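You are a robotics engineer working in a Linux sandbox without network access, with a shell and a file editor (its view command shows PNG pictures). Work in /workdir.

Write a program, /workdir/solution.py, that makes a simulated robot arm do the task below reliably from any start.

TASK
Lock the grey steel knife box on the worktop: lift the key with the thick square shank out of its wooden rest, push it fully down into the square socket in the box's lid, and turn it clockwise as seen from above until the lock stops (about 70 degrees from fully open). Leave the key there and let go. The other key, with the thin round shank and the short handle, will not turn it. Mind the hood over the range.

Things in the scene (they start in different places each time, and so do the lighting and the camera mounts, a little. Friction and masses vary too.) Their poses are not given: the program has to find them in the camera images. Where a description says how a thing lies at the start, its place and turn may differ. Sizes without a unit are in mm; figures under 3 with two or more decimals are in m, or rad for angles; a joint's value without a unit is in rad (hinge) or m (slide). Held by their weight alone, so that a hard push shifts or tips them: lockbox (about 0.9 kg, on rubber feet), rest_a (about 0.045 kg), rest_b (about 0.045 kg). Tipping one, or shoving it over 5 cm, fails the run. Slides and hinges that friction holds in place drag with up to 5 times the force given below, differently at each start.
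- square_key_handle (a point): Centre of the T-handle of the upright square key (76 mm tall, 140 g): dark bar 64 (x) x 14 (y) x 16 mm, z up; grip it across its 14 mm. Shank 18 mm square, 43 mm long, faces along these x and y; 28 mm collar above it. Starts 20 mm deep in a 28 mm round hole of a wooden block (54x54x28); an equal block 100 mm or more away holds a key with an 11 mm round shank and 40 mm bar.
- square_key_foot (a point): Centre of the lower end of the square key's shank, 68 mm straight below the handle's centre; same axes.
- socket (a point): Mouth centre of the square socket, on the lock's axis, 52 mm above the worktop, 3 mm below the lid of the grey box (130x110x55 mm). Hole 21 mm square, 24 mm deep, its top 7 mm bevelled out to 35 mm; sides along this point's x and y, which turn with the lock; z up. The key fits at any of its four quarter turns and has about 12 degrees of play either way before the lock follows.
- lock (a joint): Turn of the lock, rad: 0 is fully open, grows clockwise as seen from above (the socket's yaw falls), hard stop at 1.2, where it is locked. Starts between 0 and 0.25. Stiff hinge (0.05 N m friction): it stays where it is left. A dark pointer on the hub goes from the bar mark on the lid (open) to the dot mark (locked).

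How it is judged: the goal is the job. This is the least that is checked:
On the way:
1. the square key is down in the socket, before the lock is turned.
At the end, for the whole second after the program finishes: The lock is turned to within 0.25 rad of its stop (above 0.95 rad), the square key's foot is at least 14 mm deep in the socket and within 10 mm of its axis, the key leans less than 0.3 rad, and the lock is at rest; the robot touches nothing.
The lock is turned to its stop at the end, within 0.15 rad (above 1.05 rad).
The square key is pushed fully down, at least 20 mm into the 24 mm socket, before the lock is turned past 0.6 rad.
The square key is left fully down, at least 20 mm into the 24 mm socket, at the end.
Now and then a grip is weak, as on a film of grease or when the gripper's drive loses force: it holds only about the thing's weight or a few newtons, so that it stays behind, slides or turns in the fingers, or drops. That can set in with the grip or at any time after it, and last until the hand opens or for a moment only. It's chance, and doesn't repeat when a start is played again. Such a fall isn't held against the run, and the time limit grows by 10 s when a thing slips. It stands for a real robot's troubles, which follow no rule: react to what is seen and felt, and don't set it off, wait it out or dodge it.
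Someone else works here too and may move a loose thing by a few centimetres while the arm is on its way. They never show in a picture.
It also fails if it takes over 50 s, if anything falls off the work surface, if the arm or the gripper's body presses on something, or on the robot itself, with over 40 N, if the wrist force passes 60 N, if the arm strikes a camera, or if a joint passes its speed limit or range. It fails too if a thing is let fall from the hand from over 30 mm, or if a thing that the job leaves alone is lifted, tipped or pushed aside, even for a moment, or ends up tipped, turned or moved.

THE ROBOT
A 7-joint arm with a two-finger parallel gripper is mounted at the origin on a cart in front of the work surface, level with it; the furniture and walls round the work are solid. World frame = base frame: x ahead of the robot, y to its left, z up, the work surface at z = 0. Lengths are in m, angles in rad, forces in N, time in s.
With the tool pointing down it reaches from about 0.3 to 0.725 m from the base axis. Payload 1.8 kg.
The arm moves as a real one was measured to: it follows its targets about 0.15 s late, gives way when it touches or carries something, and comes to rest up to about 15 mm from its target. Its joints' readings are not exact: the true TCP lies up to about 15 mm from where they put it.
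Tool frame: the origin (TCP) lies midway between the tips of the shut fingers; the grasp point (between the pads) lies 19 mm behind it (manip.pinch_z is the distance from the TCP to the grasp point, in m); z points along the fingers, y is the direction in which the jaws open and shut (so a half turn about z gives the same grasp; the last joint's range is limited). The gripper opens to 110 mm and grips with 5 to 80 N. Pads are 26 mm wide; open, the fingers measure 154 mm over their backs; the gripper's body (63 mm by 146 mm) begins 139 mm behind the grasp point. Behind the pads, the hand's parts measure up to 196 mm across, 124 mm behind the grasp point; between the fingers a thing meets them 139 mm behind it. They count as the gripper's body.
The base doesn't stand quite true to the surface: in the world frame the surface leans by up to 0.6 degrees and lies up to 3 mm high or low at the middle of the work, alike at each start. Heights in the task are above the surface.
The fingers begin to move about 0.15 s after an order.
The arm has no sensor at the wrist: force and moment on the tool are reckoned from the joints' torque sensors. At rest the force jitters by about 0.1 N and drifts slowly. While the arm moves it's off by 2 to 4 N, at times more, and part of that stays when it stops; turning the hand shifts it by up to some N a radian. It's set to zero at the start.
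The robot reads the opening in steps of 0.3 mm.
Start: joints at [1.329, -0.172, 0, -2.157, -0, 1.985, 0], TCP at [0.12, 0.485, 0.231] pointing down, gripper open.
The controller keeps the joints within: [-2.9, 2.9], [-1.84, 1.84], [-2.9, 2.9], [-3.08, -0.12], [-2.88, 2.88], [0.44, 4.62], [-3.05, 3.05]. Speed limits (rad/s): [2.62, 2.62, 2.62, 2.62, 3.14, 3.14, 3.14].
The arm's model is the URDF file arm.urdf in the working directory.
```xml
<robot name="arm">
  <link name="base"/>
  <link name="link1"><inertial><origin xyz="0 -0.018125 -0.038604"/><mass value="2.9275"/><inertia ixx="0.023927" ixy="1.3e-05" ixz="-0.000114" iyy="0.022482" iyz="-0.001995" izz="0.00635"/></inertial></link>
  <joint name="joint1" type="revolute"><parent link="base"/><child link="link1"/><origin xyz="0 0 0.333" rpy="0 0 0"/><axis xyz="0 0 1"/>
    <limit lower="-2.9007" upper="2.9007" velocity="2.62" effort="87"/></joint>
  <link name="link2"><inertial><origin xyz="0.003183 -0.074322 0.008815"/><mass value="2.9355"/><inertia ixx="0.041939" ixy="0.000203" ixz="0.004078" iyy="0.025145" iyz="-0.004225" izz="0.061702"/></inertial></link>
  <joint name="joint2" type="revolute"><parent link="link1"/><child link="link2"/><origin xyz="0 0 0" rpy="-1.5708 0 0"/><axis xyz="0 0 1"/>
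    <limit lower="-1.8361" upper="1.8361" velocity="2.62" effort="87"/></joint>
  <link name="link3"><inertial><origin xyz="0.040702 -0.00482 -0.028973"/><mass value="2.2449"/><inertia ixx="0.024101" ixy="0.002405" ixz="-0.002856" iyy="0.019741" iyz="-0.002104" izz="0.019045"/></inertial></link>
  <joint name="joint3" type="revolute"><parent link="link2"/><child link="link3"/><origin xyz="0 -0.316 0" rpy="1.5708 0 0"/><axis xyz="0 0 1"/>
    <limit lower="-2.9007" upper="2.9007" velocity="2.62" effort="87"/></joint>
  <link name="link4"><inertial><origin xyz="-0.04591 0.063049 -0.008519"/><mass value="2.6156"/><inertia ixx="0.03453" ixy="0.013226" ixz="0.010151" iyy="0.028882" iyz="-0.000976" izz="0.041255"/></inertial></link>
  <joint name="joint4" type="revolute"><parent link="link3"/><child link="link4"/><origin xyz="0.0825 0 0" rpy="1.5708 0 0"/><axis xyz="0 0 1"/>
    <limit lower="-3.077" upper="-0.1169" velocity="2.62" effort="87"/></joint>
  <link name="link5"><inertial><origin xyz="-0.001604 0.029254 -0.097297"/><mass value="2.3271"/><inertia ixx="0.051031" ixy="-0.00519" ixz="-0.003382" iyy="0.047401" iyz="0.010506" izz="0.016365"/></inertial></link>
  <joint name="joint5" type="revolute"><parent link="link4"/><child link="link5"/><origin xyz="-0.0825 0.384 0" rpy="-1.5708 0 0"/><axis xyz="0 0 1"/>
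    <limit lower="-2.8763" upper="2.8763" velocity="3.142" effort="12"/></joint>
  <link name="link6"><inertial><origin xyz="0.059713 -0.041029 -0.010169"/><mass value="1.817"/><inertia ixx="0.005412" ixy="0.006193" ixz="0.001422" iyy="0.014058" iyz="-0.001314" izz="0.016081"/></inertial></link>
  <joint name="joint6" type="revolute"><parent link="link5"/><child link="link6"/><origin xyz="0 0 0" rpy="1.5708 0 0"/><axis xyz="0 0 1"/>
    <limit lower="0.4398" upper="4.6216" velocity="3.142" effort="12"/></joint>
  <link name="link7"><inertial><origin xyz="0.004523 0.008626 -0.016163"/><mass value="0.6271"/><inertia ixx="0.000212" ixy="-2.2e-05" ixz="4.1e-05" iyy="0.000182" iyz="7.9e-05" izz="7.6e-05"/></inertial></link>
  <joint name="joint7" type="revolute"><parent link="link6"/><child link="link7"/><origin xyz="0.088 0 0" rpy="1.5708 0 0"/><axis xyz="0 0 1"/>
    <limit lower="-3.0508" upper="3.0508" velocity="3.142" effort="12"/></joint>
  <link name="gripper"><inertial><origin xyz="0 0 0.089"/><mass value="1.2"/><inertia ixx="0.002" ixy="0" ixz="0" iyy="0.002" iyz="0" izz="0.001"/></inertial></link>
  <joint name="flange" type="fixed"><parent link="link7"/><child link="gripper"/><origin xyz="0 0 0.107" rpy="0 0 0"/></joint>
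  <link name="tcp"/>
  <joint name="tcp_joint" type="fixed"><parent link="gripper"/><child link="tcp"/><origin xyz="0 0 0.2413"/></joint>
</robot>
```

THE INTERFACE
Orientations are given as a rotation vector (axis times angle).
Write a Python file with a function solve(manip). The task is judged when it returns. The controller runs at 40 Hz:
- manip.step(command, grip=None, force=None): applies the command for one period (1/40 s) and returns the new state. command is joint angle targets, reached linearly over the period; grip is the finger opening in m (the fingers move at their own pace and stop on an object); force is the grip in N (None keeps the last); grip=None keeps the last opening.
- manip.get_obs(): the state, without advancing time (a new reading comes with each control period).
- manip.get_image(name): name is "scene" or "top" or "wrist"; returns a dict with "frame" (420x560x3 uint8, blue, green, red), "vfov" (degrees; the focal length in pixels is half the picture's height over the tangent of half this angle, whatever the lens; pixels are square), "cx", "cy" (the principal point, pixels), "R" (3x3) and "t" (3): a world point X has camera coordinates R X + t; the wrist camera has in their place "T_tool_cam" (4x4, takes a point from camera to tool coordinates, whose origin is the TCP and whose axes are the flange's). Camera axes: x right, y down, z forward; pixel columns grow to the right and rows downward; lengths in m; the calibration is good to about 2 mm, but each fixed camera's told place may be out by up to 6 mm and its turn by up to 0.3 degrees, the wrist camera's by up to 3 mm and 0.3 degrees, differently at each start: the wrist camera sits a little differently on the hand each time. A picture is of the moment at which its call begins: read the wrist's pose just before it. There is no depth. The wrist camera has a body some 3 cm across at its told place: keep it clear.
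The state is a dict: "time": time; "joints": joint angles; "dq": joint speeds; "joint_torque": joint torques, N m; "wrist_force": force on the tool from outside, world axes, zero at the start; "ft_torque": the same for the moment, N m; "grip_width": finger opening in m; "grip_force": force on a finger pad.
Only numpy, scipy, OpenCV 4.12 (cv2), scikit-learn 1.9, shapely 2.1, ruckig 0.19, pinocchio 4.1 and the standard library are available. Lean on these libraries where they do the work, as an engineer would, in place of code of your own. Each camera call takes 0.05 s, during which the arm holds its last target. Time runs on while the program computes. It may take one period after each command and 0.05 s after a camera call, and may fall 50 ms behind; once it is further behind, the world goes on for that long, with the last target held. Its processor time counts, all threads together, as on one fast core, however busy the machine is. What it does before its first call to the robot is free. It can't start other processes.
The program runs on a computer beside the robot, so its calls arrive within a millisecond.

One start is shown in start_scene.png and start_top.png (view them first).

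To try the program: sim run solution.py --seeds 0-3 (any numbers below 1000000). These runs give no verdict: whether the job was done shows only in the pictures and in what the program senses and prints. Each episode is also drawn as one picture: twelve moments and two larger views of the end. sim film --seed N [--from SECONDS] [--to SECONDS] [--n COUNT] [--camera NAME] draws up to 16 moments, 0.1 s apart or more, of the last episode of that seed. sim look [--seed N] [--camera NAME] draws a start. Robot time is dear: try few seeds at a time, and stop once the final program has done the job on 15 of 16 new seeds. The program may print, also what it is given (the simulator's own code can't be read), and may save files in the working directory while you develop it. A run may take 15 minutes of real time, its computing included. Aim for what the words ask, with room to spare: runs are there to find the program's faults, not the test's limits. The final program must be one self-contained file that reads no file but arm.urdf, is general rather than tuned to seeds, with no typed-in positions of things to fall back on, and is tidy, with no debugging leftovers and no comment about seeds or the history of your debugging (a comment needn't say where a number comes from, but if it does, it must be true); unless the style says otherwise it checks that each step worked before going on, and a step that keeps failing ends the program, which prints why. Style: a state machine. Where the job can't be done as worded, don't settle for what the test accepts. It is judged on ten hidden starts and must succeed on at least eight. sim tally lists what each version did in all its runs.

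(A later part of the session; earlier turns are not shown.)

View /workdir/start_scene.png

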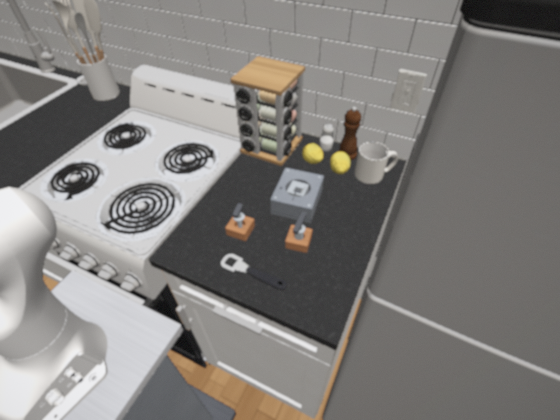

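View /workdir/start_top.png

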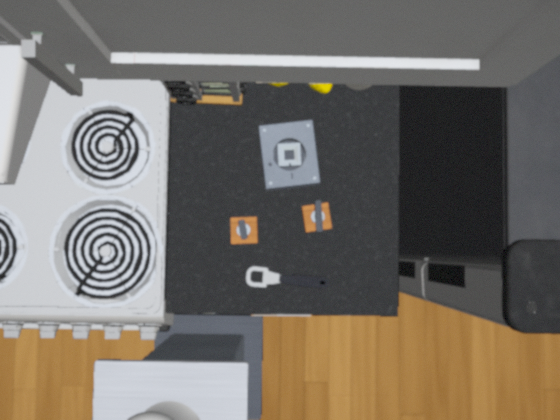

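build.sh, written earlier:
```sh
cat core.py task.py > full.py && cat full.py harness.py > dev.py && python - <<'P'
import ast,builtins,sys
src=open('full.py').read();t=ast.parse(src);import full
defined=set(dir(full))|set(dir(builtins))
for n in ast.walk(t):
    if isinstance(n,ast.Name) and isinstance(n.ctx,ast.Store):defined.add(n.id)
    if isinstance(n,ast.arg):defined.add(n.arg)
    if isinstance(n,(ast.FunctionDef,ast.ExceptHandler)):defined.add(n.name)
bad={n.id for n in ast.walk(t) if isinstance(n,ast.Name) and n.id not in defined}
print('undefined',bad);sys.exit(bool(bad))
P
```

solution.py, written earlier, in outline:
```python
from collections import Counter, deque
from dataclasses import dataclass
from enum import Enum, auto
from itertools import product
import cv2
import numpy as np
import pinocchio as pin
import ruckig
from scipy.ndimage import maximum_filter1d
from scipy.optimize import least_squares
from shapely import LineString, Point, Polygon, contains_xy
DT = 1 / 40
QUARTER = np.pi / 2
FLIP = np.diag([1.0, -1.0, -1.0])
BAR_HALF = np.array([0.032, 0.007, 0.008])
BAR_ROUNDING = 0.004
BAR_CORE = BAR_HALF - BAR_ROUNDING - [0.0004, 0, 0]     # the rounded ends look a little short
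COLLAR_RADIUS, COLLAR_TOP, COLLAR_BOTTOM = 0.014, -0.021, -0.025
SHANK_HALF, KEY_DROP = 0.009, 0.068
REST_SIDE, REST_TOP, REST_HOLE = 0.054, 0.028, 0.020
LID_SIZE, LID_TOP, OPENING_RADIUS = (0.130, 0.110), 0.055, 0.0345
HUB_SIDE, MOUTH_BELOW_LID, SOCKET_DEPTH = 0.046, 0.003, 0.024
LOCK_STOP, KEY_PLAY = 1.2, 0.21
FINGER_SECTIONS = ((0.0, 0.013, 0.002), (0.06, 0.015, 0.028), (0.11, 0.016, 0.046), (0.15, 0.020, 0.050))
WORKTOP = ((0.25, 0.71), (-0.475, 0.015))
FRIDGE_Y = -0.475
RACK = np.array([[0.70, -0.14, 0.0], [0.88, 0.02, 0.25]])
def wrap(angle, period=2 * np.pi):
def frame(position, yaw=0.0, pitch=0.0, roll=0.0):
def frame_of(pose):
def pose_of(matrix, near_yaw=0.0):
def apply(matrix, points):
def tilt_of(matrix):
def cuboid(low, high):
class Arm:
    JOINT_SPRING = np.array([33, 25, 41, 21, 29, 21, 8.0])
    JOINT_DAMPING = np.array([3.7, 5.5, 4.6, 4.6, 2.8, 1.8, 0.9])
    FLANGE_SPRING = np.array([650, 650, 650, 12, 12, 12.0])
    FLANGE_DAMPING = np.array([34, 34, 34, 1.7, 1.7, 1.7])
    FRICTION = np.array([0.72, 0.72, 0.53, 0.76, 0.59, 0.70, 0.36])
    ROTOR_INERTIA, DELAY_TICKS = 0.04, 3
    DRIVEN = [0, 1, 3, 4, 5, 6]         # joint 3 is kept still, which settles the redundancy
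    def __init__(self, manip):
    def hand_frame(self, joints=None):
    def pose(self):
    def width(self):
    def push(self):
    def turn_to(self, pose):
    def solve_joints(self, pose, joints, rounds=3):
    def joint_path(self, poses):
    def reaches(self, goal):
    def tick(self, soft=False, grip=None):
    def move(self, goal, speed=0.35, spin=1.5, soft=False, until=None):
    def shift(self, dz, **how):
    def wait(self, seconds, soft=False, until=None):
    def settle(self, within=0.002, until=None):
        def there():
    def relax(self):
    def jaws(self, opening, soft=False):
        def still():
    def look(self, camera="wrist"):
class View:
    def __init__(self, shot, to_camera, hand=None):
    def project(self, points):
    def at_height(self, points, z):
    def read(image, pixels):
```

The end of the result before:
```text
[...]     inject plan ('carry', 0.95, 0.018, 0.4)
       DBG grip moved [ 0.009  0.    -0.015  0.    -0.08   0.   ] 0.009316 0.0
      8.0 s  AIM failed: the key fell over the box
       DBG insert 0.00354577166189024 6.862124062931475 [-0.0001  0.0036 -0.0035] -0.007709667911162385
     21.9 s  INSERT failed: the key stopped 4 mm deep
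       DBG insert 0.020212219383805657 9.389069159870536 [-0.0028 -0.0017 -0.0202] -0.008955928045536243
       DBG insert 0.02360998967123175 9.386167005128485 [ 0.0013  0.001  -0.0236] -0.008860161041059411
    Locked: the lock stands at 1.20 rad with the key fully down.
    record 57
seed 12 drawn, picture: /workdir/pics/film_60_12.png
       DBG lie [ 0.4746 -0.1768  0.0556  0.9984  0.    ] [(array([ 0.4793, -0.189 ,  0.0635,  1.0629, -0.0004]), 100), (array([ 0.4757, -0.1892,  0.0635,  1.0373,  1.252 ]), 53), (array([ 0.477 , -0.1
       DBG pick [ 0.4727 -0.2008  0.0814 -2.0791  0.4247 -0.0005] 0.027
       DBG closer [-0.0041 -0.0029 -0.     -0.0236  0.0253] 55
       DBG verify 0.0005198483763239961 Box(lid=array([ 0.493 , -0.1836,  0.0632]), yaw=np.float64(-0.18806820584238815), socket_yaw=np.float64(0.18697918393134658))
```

```bash
cd /workdir && bash build.sh && grep -v "DBG" full.py > solution.py && awk 'length>120' solution.py && python -c "import solution" && grep -n -i -E "seed|debug|dbg|todo" solution.py; wc -l solution.py; sim run solution.py --seeds 100-105 > f1.txt; grep -E "^seed|peaks|failed|Giving|Locked|Error" f1.txt | cut -c1-200
```

```text
undefined set()
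1258 solution.py
seed 100: ran (15.51 s, 0.46 s of it while the program computed)
  peaks (forces smoothed over 0.04 s; joint_speed as a share of its limit): {'wrist_N': 15.42, 'joint_speed': 0.54}
    Locked: the lock stands at 1.20 rad with the key fully down.
seed 101: ran (15.14 s, 0.47 s of it while the program computed)
  peaks (forces smoothed over 0.04 s; joint_speed as a share of its limit): {'wrist_N': 10.94, 'joint_speed': 0.54}
    Locked: the lock stands at 1.19 rad with the key fully down.
seed 102: ran (19.27 s, 0.97 s of it while the program computed)
  peaks (forces smoothed over 0.04 s; joint_speed as a share of its limit): {'wrist_N': 10.2, 'joint_speed': 0.62}; upsets: ['lockbox was moved 26 mm at 2.9 s']
     11.2 s  INSERT failed: the key is not on the socket's bottom
    Locked: the lock stands at 1.20 rad with the key fully down.
seed 103: ran (27.63 s, 1.83 s of it while the program computed)
  peaks (forces smoothed over 0.04 s; joint_speed as a share of its limit): {'wrist_N': 10.2, 'joint_speed': 0.69}; upsets: ['lockbox was moved 18 mm at 3.3 s']
     19.4 s  INSERT failed: the key has slid in the fingers, or the grip is weak
    Locked: the lock stands at 1.20 rad with the key fully down.
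seed 104: ran (25.13 s, 1.23 s of it while the program computed)
  peaks (forces smoothed over 0.04 s; joint_speed as a share of its limit): {'wrist_N': 14.44, 'joint_speed': 0.68}
    Locked: the lock stands at 1.20 rad with the key fully down.
seed 105: ran (16.41 s, 0.46 s of it while the program computed)
  peaks (forces smoothed over 0.04 s; joint_speed as a share of its limit): {'wrist_N': 11.46, 'joint_speed': 0.55}; upsets: ['lockbox was moved 29 mm at 2.8 s']
    Locked: the lock stands at 1.20 rad with the key fully down.
seed 100 drawn, picture: /workdir/pics/film_66_100.png
seed 101 drawn, picture: /workdir/pics/film_66_101.png
seed 102 drawn, picture: /workdir/pics/film_66_102.png
seed 103 drawn, picture: /workdir/pics/film_66_103.png
seed 104 drawn, picture: /workdir/pics/film_66_104.png
seed 105 drawn, picture: /workdir/pics/film_66_105.png
```

```bash
cd /workdir && sed -n '/^seed 102: ran/,/^seed 105: ran/p' f1.txt | cut -c1-140
```

View /workdir/pics/film_66_103.png

View /workdir/pics/film_66_102.png

```text
seed 102: ran (19.27 s, 0.97 s of it while the program computed)
  peaks (forces smoothed over 0.04 s; joint_speed as a share of its limit): {'wrist_N': 10.2, 'joint_speed': 0.62}; upsets: ['lockbox was mo
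  printed:
      0.0 s  SURVEY done
      3.4 s  APPROACH done
      6.2 s  GRASP done
      6.8 s  LIFT done
      8.5 s  CARRY done
      9.3 s  AIM done
     11.2 s  INSERT failed: the key is not on the socket's bottom
     12.6 s  GRASP done
     13.2 s  INSERT done
     15.8 s  TURN done
     17.7 s  RELEASE done
     17.7 s  VERIFY done
    Locked: the lock stands at 1.20 rad with the key fully down.
seed 103: ran (27.63 s, 1.83 s of it while the program computed)
  peaks (forces smoothed over 0.04 s; joint_speed as a share of its limit): {'wrist_N': 10.2, 'joint_speed': 0.69}; upsets: ['lockbox was mo
  printed:
      0.0 s  SURVEY done
      3.8 s  APPROACH done
      6.5 s  GRASP done
      7.1 s  LIFT done
     10.1 s  CARRY done
     10.7 s  AIM done
     15.2 s  INSERT done
     18.1 s  GRASP done
     19.4 s  INSERT failed: the key has slid in the fingers, or the grip is weak
     20.8 s  GRASP done
     21.5 s  INSERT done
     24.2 s  TURN done
     26.0 s  RELEASE done
     26.0 s  VERIFY done
    Locked: the lock stands at 1.20 rad with the key fully down.
seed 104: ran (25.13 s, 1.23 s of it while the program computed)
  peaks (forces smoothed over 0.04 s; joint_speed as a share of its limit): {'wrist_N': 14.44, 'joint_speed': 0.68}
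  printed:
      0.0 s  SURVEY done
      3.8 s  APPROACH done
      6.4 s  GRASP done
      7.0 s  LIFT done
      9.6 s  CARRY done
     10.1 s  AIM done
     14.6 s  INSERT done
     18.4 s  GRASP done
     19.2 s  INSERT done
     21.7 s  TURN done
     23.5 s  RELEASE done
     23.5 s  VERIFY done
    Locked: the lock stands at 1.20 rad with the key fully down.
seed 105: ran (16.41 s, 0.46 s of it while the program computed)
```

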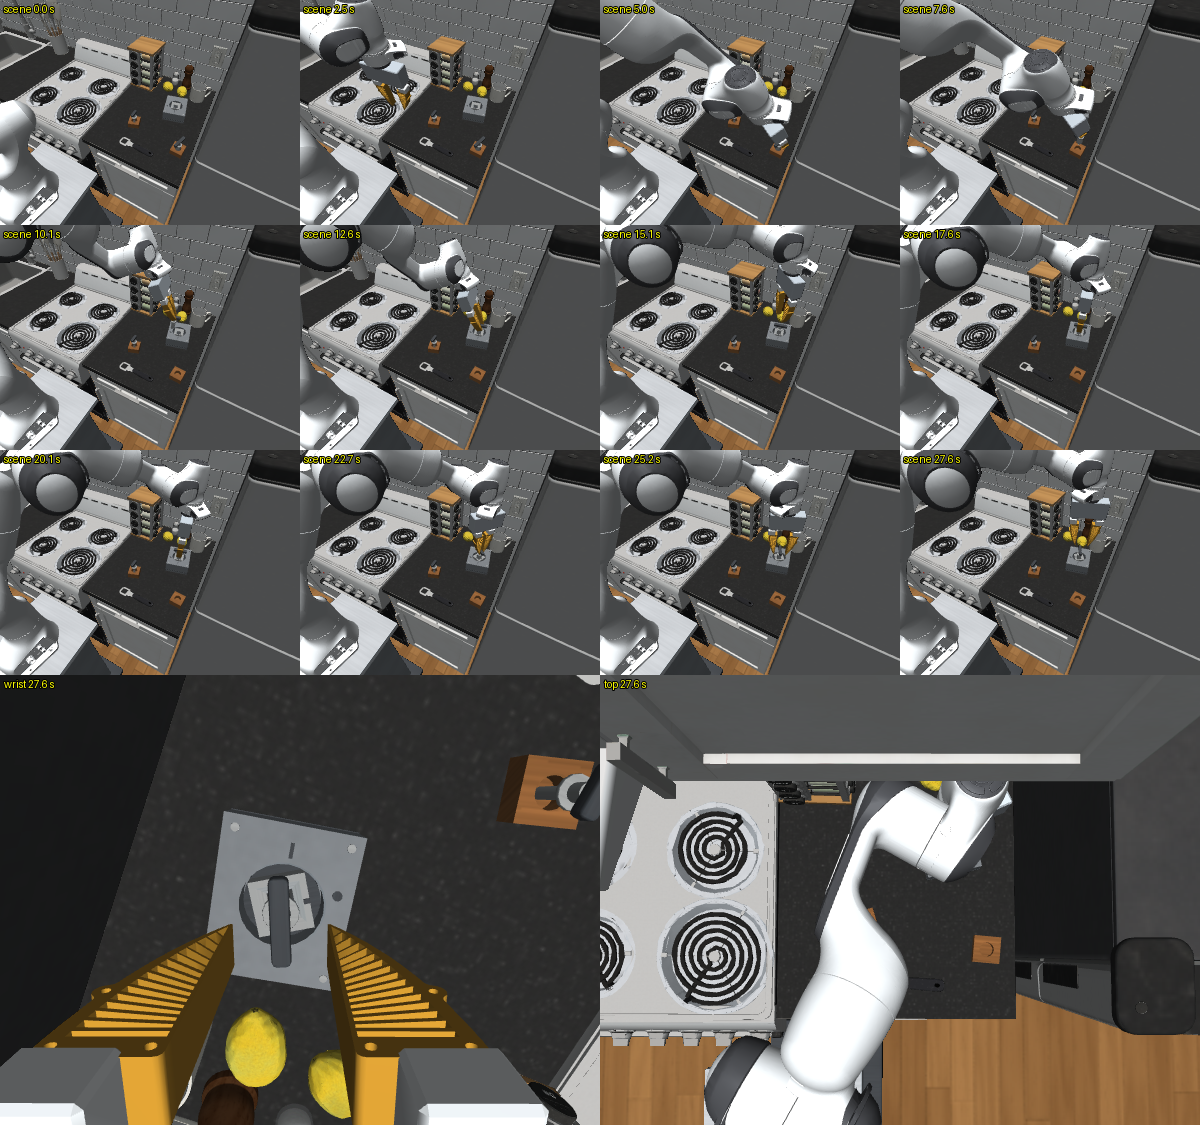

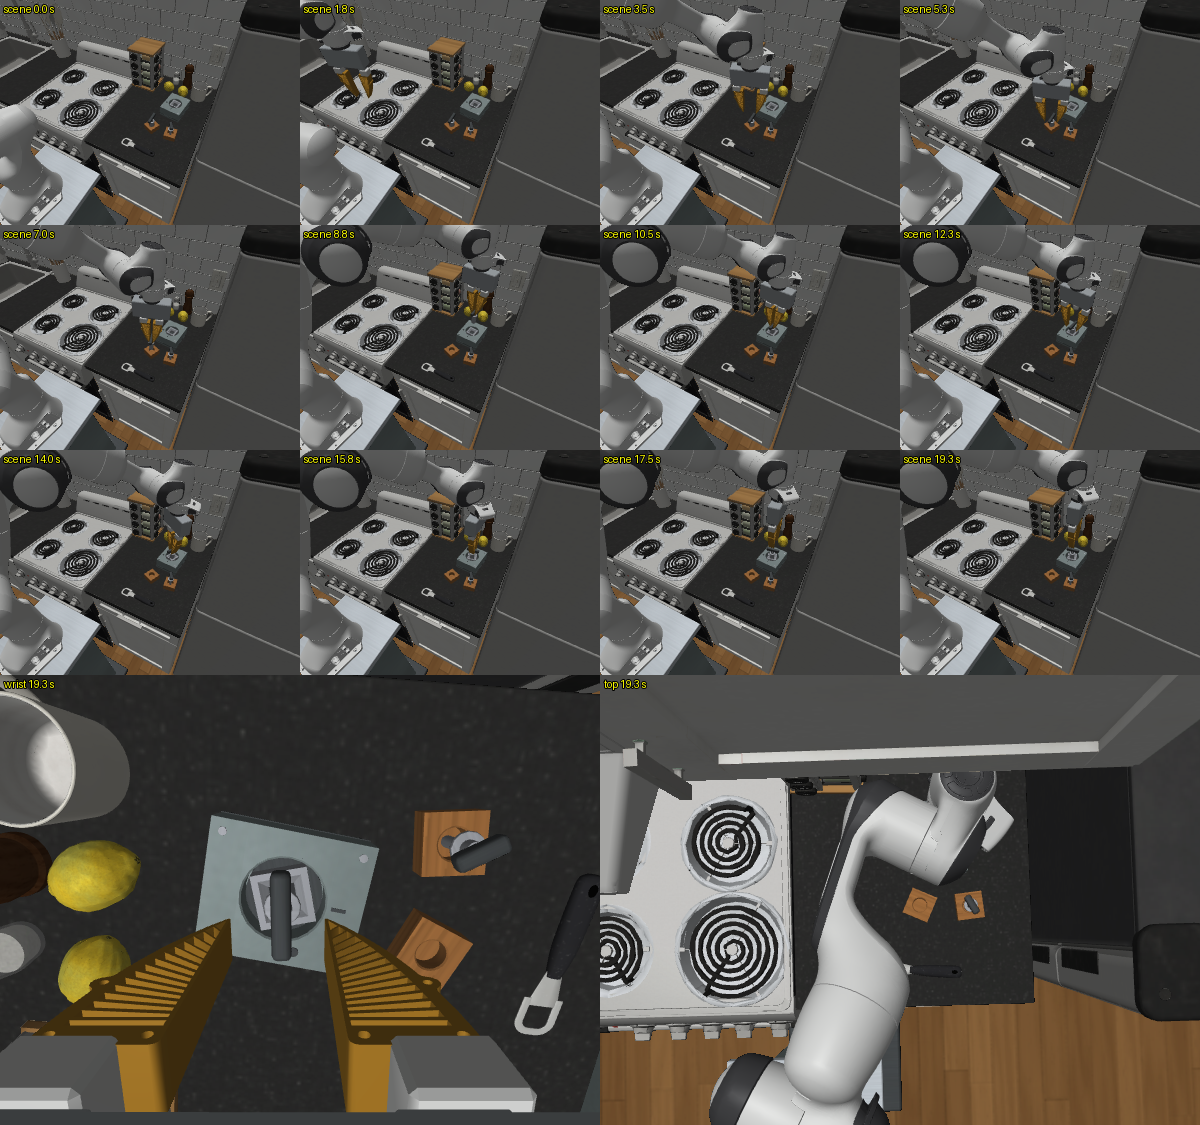

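```bash
cd /workdir && sim run solution.py --seeds 106-110 > f2.txt; grep -E "^seed.*(ran|stopp)|peaks|failed|Giving|Locked|Error" f2.txt | cut -c1-240
```

```text
seed 106: ran (15.36 s, 0.46 s of it while the program computed)
  peaks (forces smoothed over 0.04 s; joint_speed as a share of its limit): {'wrist_N': 9.48, 'joint_speed': 0.58}
    Locked: the lock stands at 1.19 rad with the key fully down.
seed 107: ran (15.69 s, 0.47 s of it while the program computed)
  peaks (forces smoothed over 0.04 s; joint_speed as a share of its limit): {'wrist_N': 11.4, 'joint_speed': 0.54}
    Locked: the lock stands at 1.20 rad with the key fully down.
seed 108: ran (15.76 s, 0.46 s of it while the program computed)
  peaks (forces smoothed over 0.04 s; joint_speed as a share of its limit): {'wrist_N': 13.33, 'joint_speed': 0.54}; upsets: ['lockbox was moved 27 mm at 6.6 s']
    Locked: the lock stands at 1.20 rad with the key fully down.
seed 109: ran (25.43 s, 1.23 s of it while the program computed)
  peaks (forces smoothed over 0.04 s; joint_speed as a share of its limit): {'wrist_N': 13.91, 'joint_speed': 0.68}
    Locked: the lock stands at 1.20 rad with the key fully down.
seed 110: ran (15.93 s, 0.46 s of it while the program computed)
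  peaks (forces smoothed over 0.04 s; joint_speed as a share of its limit): {'wrist_N': 10.03, 'joint_speed': 0.66}
    Locked: the lock stands at 1.20 rad with the key fully down.
```

```bash
cd /workdir && sim run solution.py --seeds 111-115 > f3.txt; grep -E "^seed.*(ran|stopp|drawn)|peaks|failed|Giving|Locked|Error" f3.txt | cut -c1-240
```

```text
seed 111: ran (25.17 s, 1.27 s of it while the program computed)
  peaks (forces smoothed over 0.04 s; joint_speed as a share of its limit): {'wrist_N': 9.38, 'joint_speed': 0.69}
    Locked: the lock stands at 1.20 rad with the key fully down.
seed 112: ran (16.48 s, 0.48 s of it while the program computed)
  peaks (forces smoothed over 0.04 s; joint_speed as a share of its limit): {'wrist_N': 9.86, 'joint_speed': 0.62}
    Locked: the lock stands at 1.21 rad with the key fully down.
seed 113: ran (15.62 s, 0.49 s of it while the program computed)
  peaks (forces smoothed over 0.04 s; joint_speed as a share of its limit): {'wrist_N': 9.18, 'joint_speed': 0.54}
    Locked: the lock stands at 1.19 rad with the key fully down.
seed 114: ran (15.85 s, 0.47 s of it while the program computed)
  peaks (forces smoothed over 0.04 s; joint_speed as a share of its limit): {'wrist_N': 13.06, 'joint_speed': 0.58}
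    Locked: the lock stands at 1.18 rad with the key fully down.
seed 115: ran (16.15 s, 0.45 s of it while the program computed)
  peaks (forces smoothed over 0.04 s; joint_speed as a share of its limit): {'wrist_N': 8.56, 'joint_speed': 0.6}
    Locked: the lock stands at 1.20 rad with the key fully down.
seed 111 drawn, picture: /workdir/pics/film_76_111.png
seed 112 drawn, picture: /workdir/pics/film_76_112.png
seed 113 drawn, picture: /workdir/pics/film_76_113.png
seed 114 drawn, picture: /workdir/pics/film_76_114.png
seed 115 drawn, picture: /workdir/pics/film_76_115.png
```

```bash
cd /workdir && python - <<'E'
import cv2,glob,numpy as np
ims=[]
for s in range(100,116):
    im=cv2.imread(glob.glob(f'pics/film_*_{s}.png')[0])[675:,:600][90:370,140:420]
    im=cv2.resize(im,(400,400),interpolation=cv2.INTER_CUBIC);cv2.putText(im,str(s),(5,25),0,.8,(0,255,255),2);ims.append(im)
cv2.imwrite('o.png',np.vstack([np.hstack(ims[i:i+4]) for i in range(0,16,4)]))
E
sim tally | tail -15 | cut -c1-260; sed -n 335,420p solution.py
```

View /workdir/o.png

```text
versions 1-17: 49 runs
version 18, dev_10.py: 1 runs, on seeds 10; peak wrist force 3 N, highest fall 39 mm, largest shift of a thing to be left alone 1 mm
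version 19, dev_4.py: 1 runs, on seeds 4; peak wrist force 4 N, highest fall 12 mm, largest shift of a thing to be left alone 0 mm
version 20, dev_36.py: 1 runs, on seeds 36; peak wrist force 3 N, highest fall 45 mm, largest shift of a thing to be left alone 6 mm
version 21, dev_10.py: 1 runs, on seeds 10; peak wrist force 15 N, highest fall 36 mm, largest shift of a thing to be left alone 1 mm
version 22, dev_16.py: 1 runs, on seeds 16; peak wrist force 10 N, highest fall 49 mm, largest shift of a thing to be left alone 2 mm
version 23, dev_4.py: 1 runs, on seeds 4; peak wrist force 4 N, highest fall 4 mm, largest shift of a thing to be left alone 2 mm
version 24, dev_10.py: 1 runs, on seeds 10; peak wrist force 11 N, highest fall 36 mm, largest shift of a thing to be left alone 1 mm
version 25, dev_12.py: 1 runs, on seeds 12; peak wrist force 4 N, highest fall 6 mm, largest shift of a thing to be left alone 2 mm
version 26, dev_37.py: 1 runs, on seeds 37; peak wrist force 13 N, highest fall 11 mm, largest shift of a thing to be left alone 1 mm
version 27, dev_12.py: 1 runs, on seeds 12; peak wrist force 10 N, highest fall 6 mm, largest shift of a thing to be left alone 2 mm
version 28, dev_12.py: 1 runs, on seeds 12; peak wrist force 10 N, highest fall 6 mm, largest shift of a thing to be left alone 2 mm
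version 29, solution.py as it stands: 16 runs, on seeds 100-115; peak wrist force 15 N, highest fall 0 mm, largest shift of a thing to be left alone 5 mm
    def directions(vectors):
        x, y = vectors[..., 0], vectors[..., 1]
        return vectors if signed else np.stack([x * x - y * y, 2 * x * y], -1)
    outlines = [outline_at(turn) for turn in turns]
    margin = int(max(np.abs(outline.points[:, :2]).max() for outline in outlines) / step) + 2
    grid, pixels = view.plan(centre, radius + margin * step, step)
    flat = view.read(image, pixels)
    slope = np.dstack([cv2.Sobel(flat, cv2.CV_32F, 0, 1), cv2.Sobel(flat, cv2.CV_32F, 1, 0)])
    slope /= np.linalg.norm(slope, axis=2, keepdims=True) + (60 if signed else 25)
    slope *= cv2.erode(view.read(view.clear, pixels), np.ones((3, 3)))[..., None]
    slope = cv2.GaussianBlur(directions(slope), (0, 0), 0.8)
    best = (np.asarray(centre), turns[0], -1.0)
    for turn, outline in zip(turns, outlines):
        template = np.zeros((2 * margin + 1, 2 * margin + 1, 2), np.float32)
        cells = np.round(outline.points[:, :2] / step).astype(int) + margin
        np.add.at(template, tuple(cells.T), directions(-outline.normals[:, :2]) / len(cells))
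        _, score, _, (column, row) = cv2.minMaxLoc(cv2.matchTemplate(slope, template, cv2.TM_CCORR))
        if score > best[2]:
            best = (grid[row + margin, column + margin], turn, score)
    return best


def refine(view, image, edges_at, guess, spread, reaches=(5, 3, 2), contrast=8.0, signed=True):
    """Fits a model's edges to the picture's. Returns the parameters and the count of edge points that agree.

    edges_at(parameters) gives points, edge directions and normals; `spread` says how far each
    parameter may be from the guess; `reaches` are the pixels searched in each round.
    """
    guess, spread = np.asarray(guess, float), np.asarray(spread, float)
    scaled, agreeing = np.zeros(len(guess)), 0
    for reach in reaches:
        points, tangents, normals = edges_at(guess + scaled * spread)
        pixels = view.project(points)
        across = (view.project(points + 0.001 * tangents) - pixels) @ [[0, 1], [-1, 0]]
        across /= np.linalg.norm(across, axis=1, keepdims=True) + 1e-9
        across *= np.sign(np.sum(across * (view.project(points + 0.001 * normals) - pixels), 1))[:, None]
        steps = np.arange(-reach - 1, reach + 1.01, 0.5)
        lines = pixels[:, None] + steps[:, None] * across[:, None]
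        profile, clear = view.read(image, lines), view.read(view.clear, lines) > 0.99
        fall = (profile[:, :-2] - profile[:, 2:]) * (clear[:, :-2] & clear[:, 2:])
        fall = np.maximum(fall, 0) if signed else np.abs(fall)
        offsets = steps[1:-1]
        peak = 1 + np.argmax((fall * np.exp(-0.5 * (offsets / (1.2 * reach)) ** 2))[:, 1:-1], 1)
        around = peak[:, None] + [-1, 0, 1]
        strength = np.take_along_axis(fall, around, 1)
        good = (strength[:, 1] > contrast) & clear[:, len(steps) // 2]
        if good.sum() < 6:
            return guess, 0
        found = (pixels + across * (np.sum(strength * offsets[around], 1) / (strength.sum(1) + 1e-6))[:, None])[good]

        def off_edge(s):
            return np.sum((view.project(edges_at(guess + s * spread)[0][good]) - found) * across[good], 1)

        def misfit(s):
            off = off_edge(s)
            return np.r_[off / (1 + (off / 0.8) ** 2) ** (0.25 if reach > 3 else 0.42), 0.7 * s]
        scaled = least_squares(misfit, scaled, max_nfev=6).x
        agreeing = int(np.sum(np.abs(off_edge(scaled)) < 1.0))
    return guess + scaled * spread, agreeing


def fit_level(view, image, outline, position, yaw):
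    """Position and yaw of a level outline, and whether enough of it agrees with the picture."""
    spread_z = 0.001 if view.hand is None else 0.015        # the arm is unsure of its own height
    fit, agreeing = refine(view, image, lambda p: outline.placed(frame(p[:3], p[3])).edges(),
                           np.r_[position, yaw], [0.01, 0.01, spread_z, 0.2])
    showing = view.read(view.clear, view.project(outline.placed(frame(fit[:3], fit[3])).points)).sum()
    return fit[:3], fit[3], agreeing >= max(18, 0.5 * showing)


def key_parts():
    """The key as convex bodies: bar, neck, collar and shank."""
    ring = Outline.circle(1.0, 12).points

    def cylinder(radius, low, high):
        return np.vstack([radius * ring + [0, 0, z] for z in (low, high)])
    return (cuboid(0.001 - BAR_HALF, BAR_HALF - 0.001), cylinder(0.007, COLLAR_TOP, 0.0),
            cylinder(COLLAR_RADIUS, COLLAR_BOTTOM, COLLAR_TOP),
            cuboid((-SHANK_HALF, -SHANK_HALF, -KEY_DROP), (SHANK_HALF, SHANK_HALF, COLLAR_BOTTOM)))


KEY_PARTS = key_parts()
KEY_CORNERS = np.vstack(KEY_PARTS)


def bar_edges(key, eye):
```

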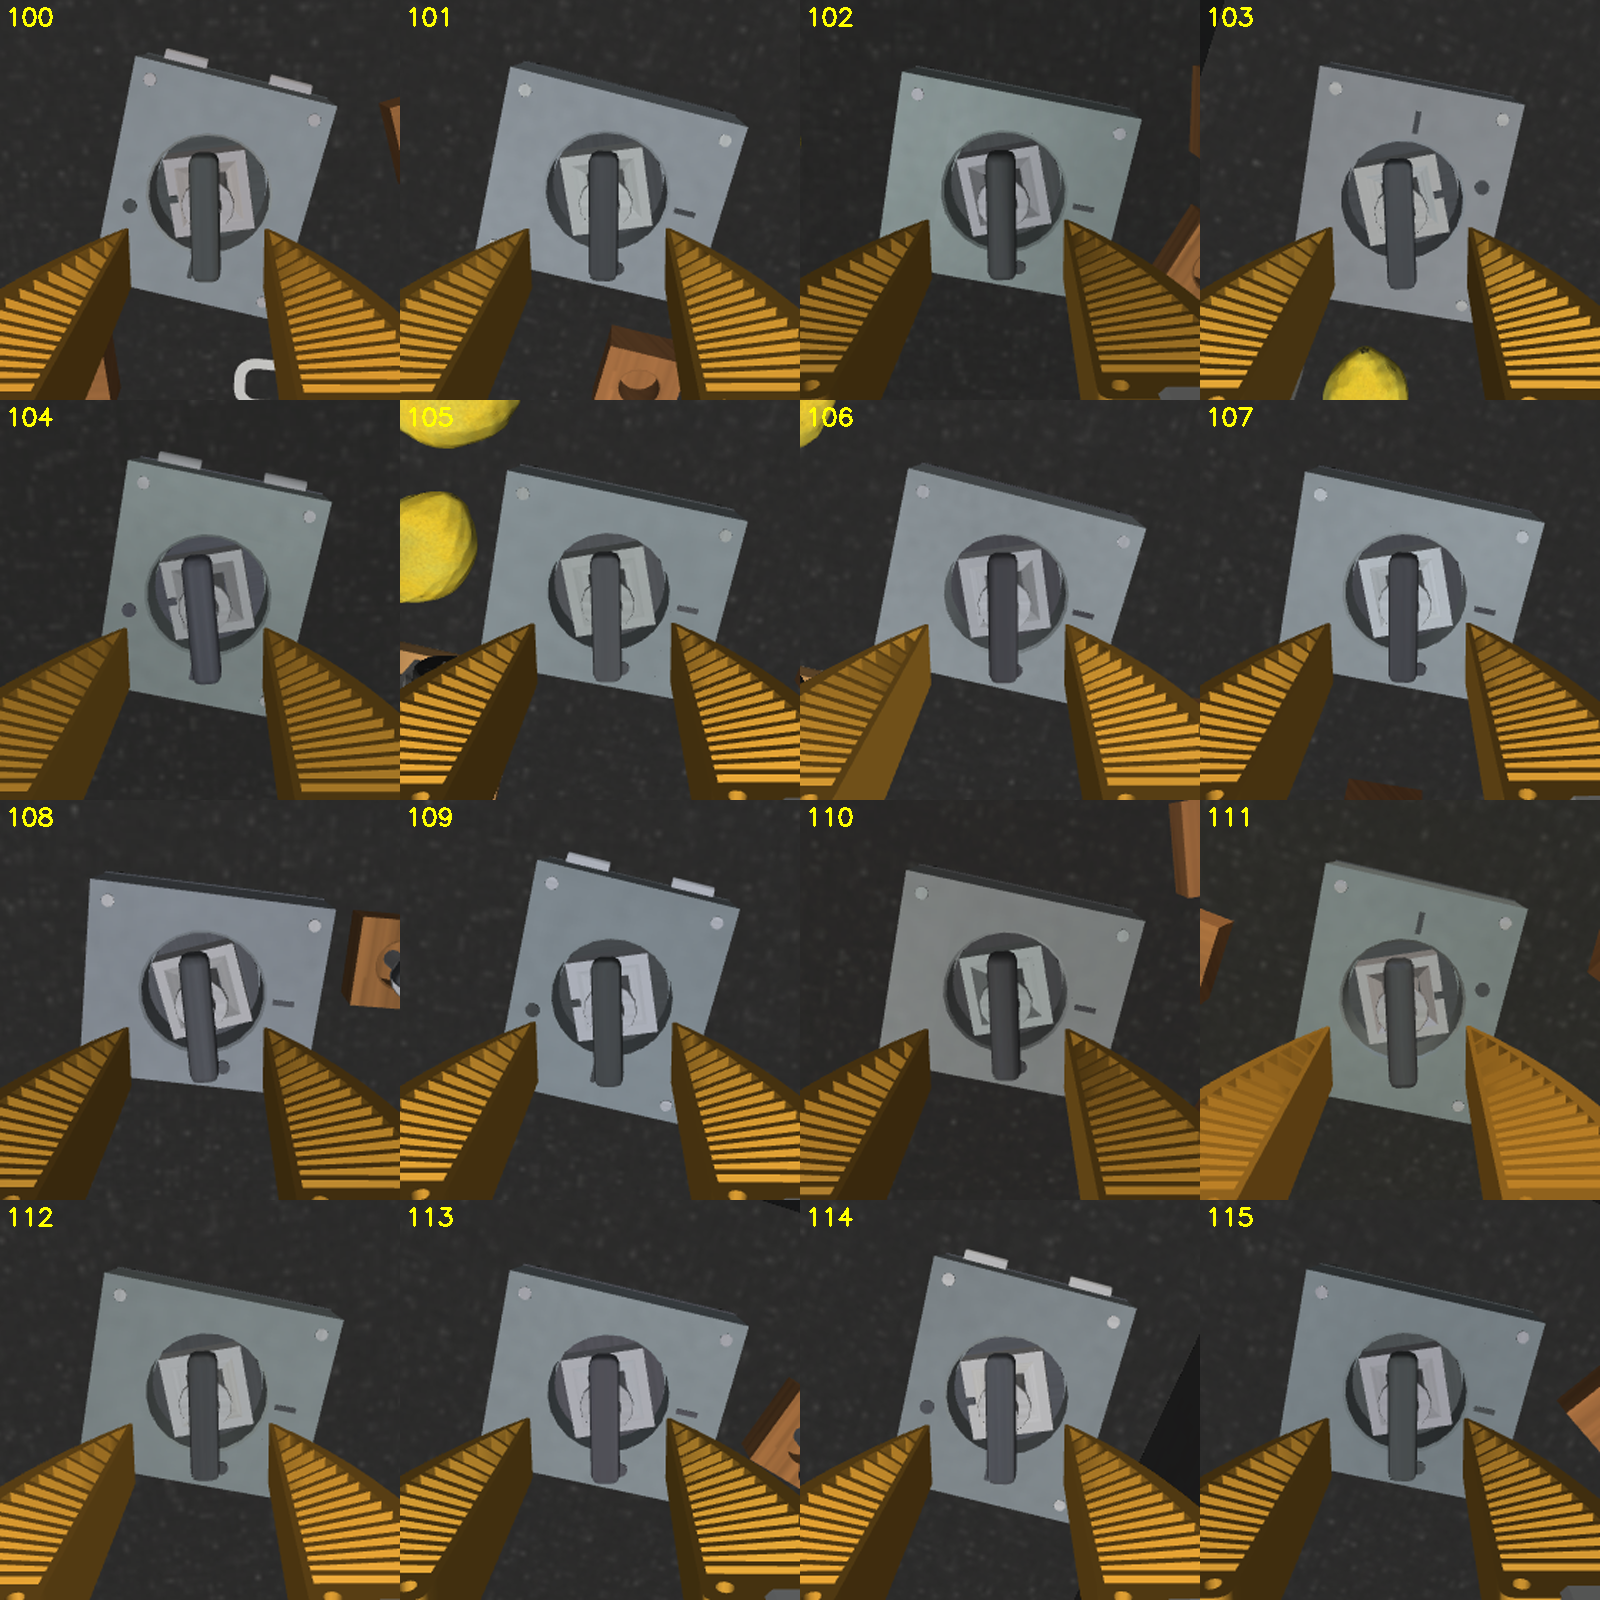

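```bash
cd /workdir && sim tally --help 2>&1 | head -20; sim tally | head -8 | cut -c1-300; sim film --help 2>&1 | head -20; grep -h -v -E "^ +[0-9. ]+ s  |Locked|peaks|printed" f1.txt f2.txt f3.txt | grep -v -E "ran \(|drawn"
```

```bash
cd /workdir && python - <<'E'
import cv2,glob,numpy as np
ims=[]
for s in range(100,116):
    im=cv2.imread(glob.glob(f'pics/film_*_{s}.png')[0])
    a=im[:225,:300][60:180,100:230];b=im[450:675,900:1200][60:180,100:230]
    d=np.clip(np.abs(a.astype(int)-b)*4,0,255).astype(np.uint8)
    d=cv2.resize(d,(390,360),interpolation=cv2.INTER_CUBIC);cv2.putText(d,str(s),(5,25),0,.8,(0,255,255),2);ims.append(d)
cv2.imwrite('o.png',np.vstack([np.hstack(ims[i:i+4]) for i in range(0,16,4)]))
E
```

View /workdir/o.png

```text
usage: sim tally [-h] [program]

positional arguments:
  program

options:
  -h, --help  show this help message and exit
versions 1-17: 49 runs
version 18, dev_10.py: 1 runs, on seeds 10; peak wrist force 3 N, highest fall 39 mm, largest shift of a thing to be left alone 1 mm
version 19, dev_4.py: 1 runs, on seeds 4; peak wrist force 4 N, highest fall 12 mm, largest shift of a thing to be left alone 0 mm
version 20, dev_36.py: 1 runs, on seeds 36; peak wrist force 3 N, highest fall 45 mm, largest shift of a thing to be left alone 6 mm
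version 21, dev_10.py: 1 runs, on seeds 10; peak wrist force 15 N, highest fall 36 mm, largest shift of a thing to be left alone 1 mm
version 22, dev_16.py: 1 runs, on seeds 16; peak wrist force 10 N, highest fall 49 mm, largest shift of a thing to be left alone 2 mm
version 23, dev_4.py: 1 runs, on seeds 4; peak wrist force 4 N, highest fall 4 mm, largest shift of a thing to be left alone 2 mm
version 24, dev_10.py: 1 runs, on seeds 10; peak wrist force 11 N, highest fall 36 mm, largest shift of a thing to be left alone 1 mm
usage: sim film [-h] [--seed SEED] [--from START] [--to STOP] [--n N]
                [--camera CAMERA]

options:
  -h, --help       show this help message and exit
  --seed SEED
  --from START
  --to STOP
  --n N
  --camera CAMERA
6 run
5 run
5 run
```

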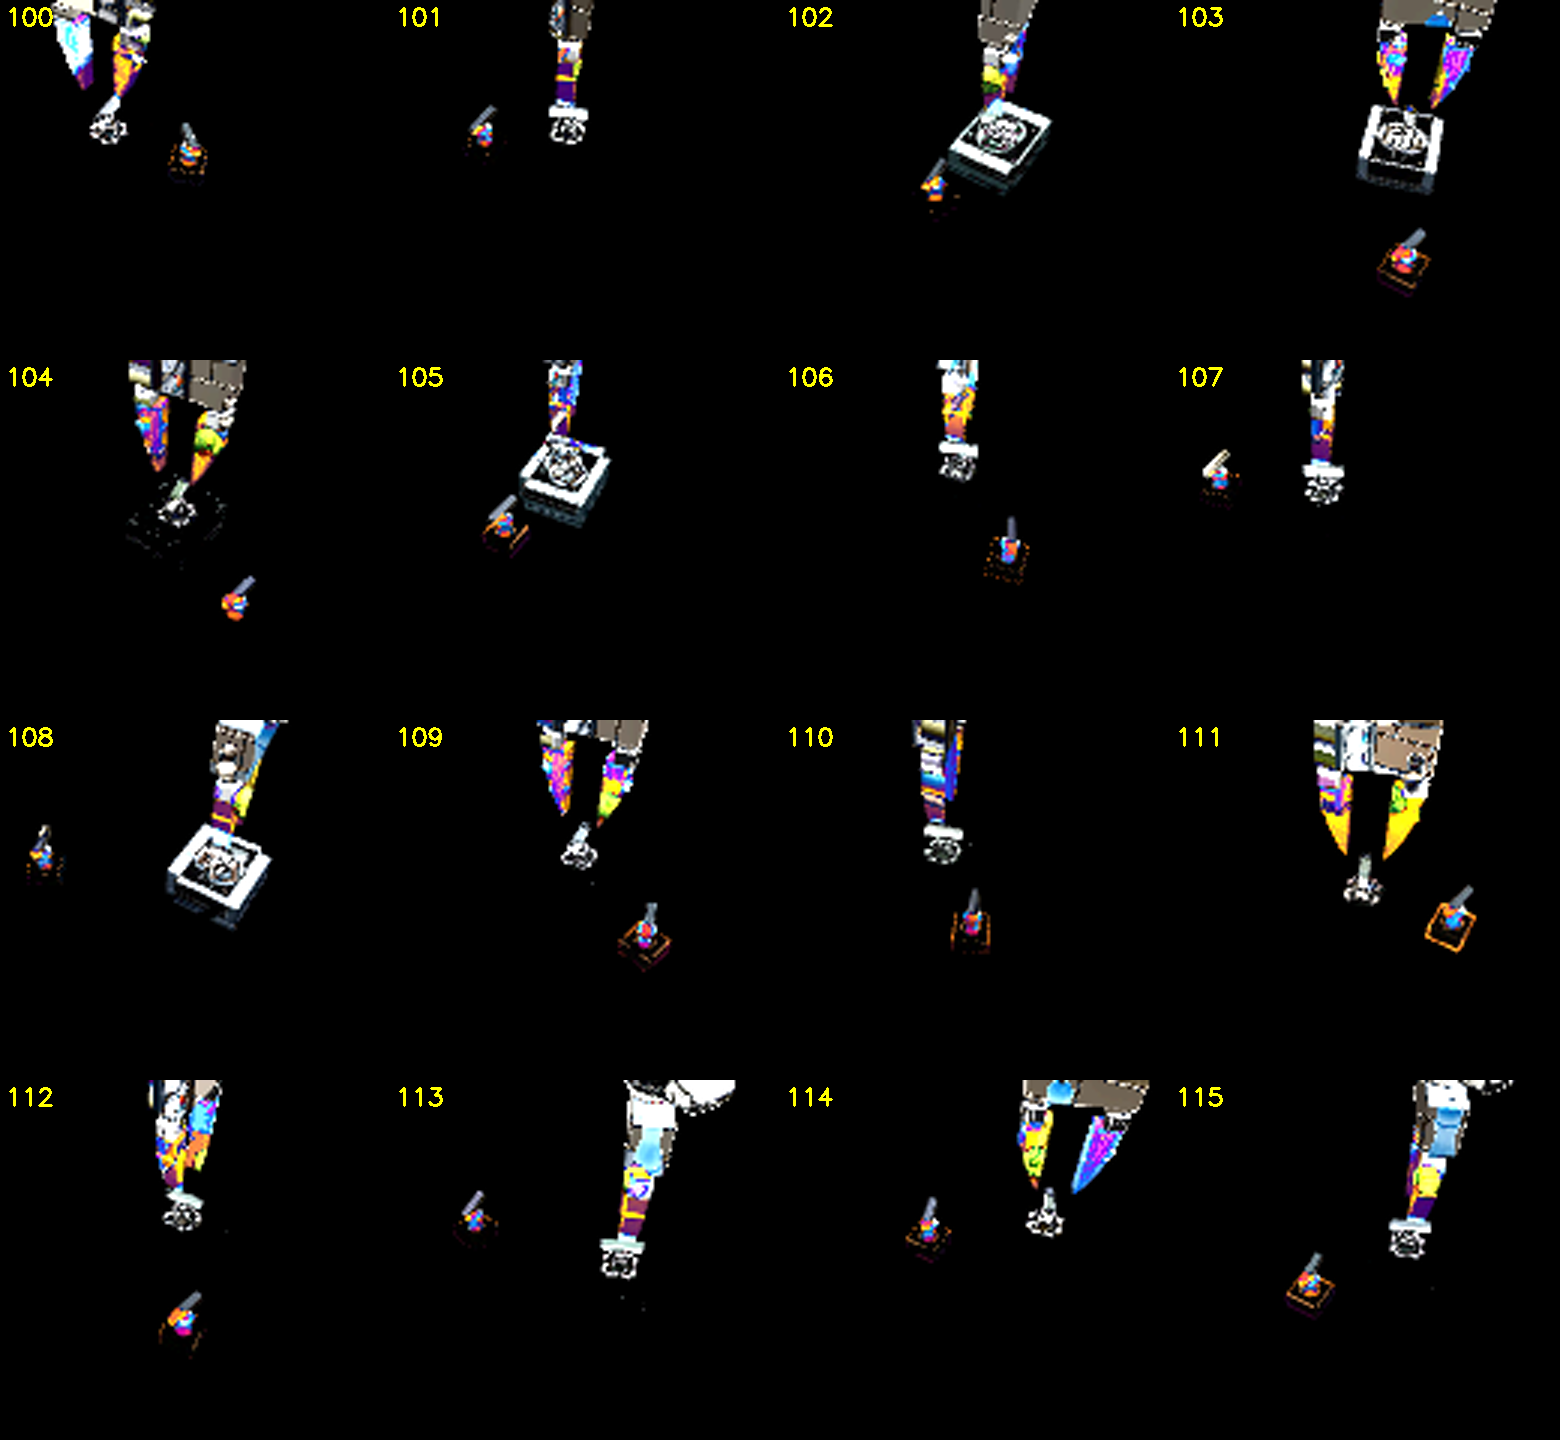

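```bash
cd /workdir && sed -n '/^seed 111: ran/,/^seed 112/p' f3.txt | head -10 | cut -c1-100; sim film --seed 111 --from 5.0 --to 7.6 --n 16 --camera scene; sim film --seed 111 --from 5.0 --to 7.6 --n 12 --camera wrist
```

```text
seed 111: ran (25.17 s, 1.27 s of it while the program computed)
  peaks (forces smoothed over 0.04 s; joint_speed as a share of its limit): {'wrist_N': 9.38, 'joint
  printed:
      0.0 s  SURVEY done
      3.9 s  APPROACH done
      6.8 s  GRASP done
      7.5 s  LIFT done
      9.6 s  CARRY done
     10.7 s  AIM done
     15.5 s  INSERT done
picture: /workdir/pics/part_2_111.png
picture: /workdir/pics/part_3_111.png
```

View /workdir/pics/part_3_111.png

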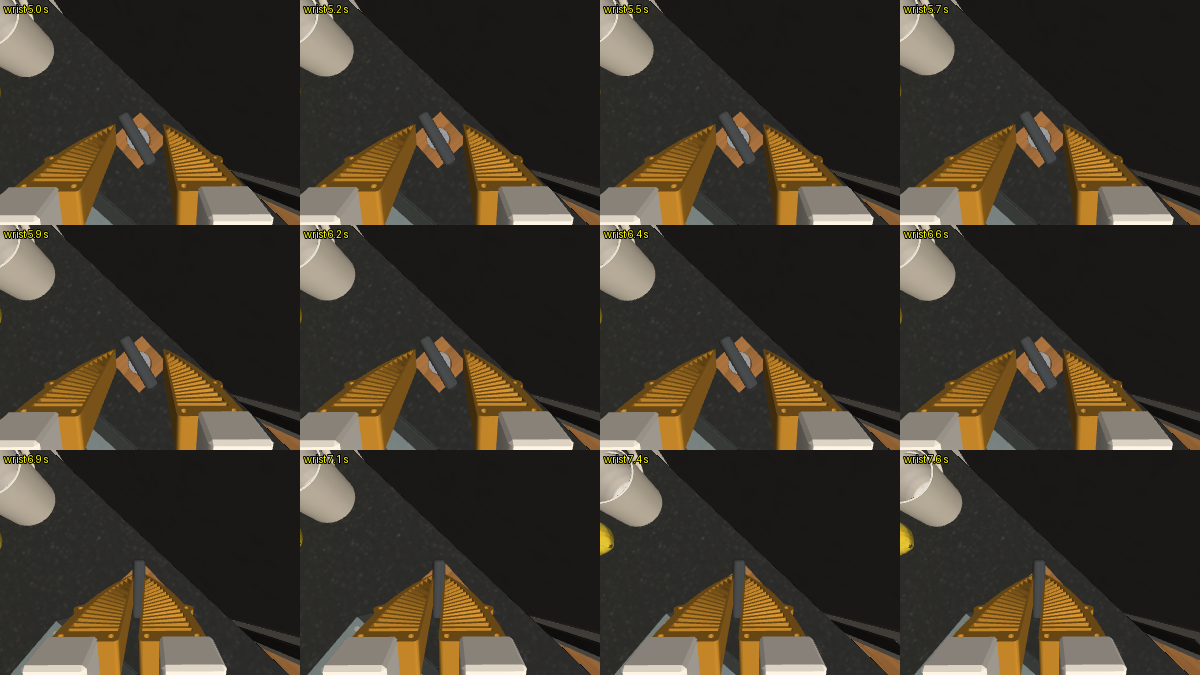

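```bash
cd /workdir && python - <<'E'
import subprocess,cv2,numpy as np,re
rows=[]
for s,T in ((111,24),(103,26),(109,24)):
    out=subprocess.run(f'sim film --seed {s} --from 0 --to {T} --n 2 --camera top',shell=True,capture_output=True,text=True).stdout
    im=cv2.imread(out.split()[-1]);print(im.shape);rows.append(im)
cv2.imwrite('o.png',np.vstack(rows))
E
```

View /workdir/o.png

```text
(450, 1200, 3)
(450, 1200, 3)
(450, 1200, 3)
```

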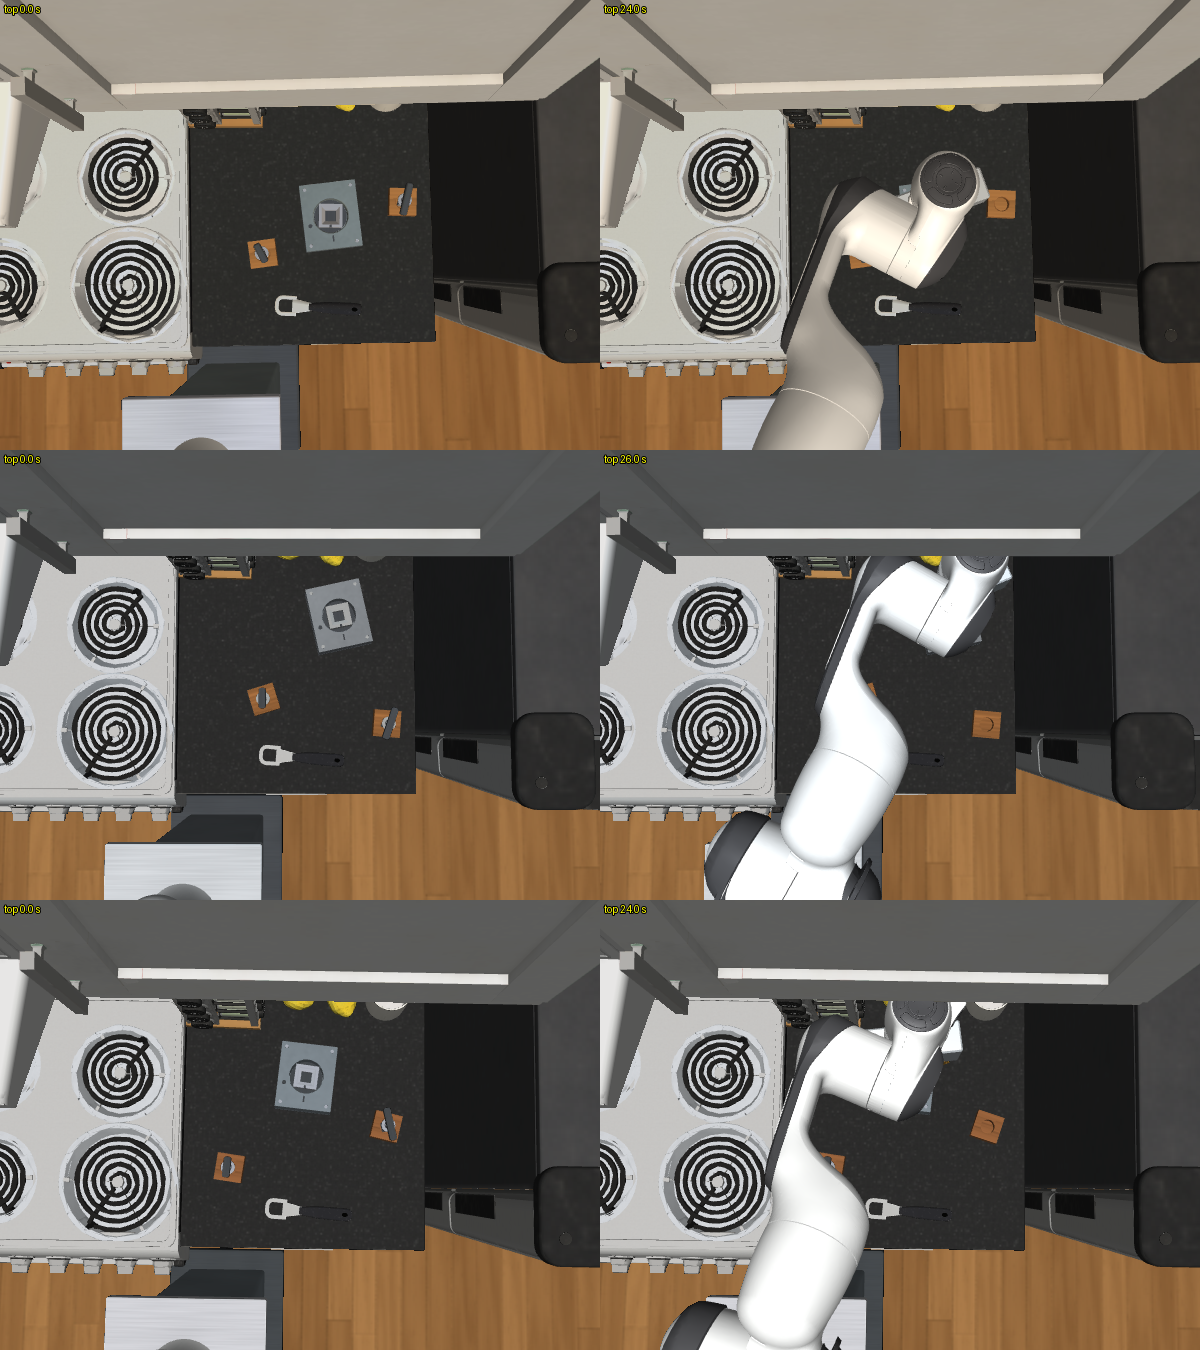

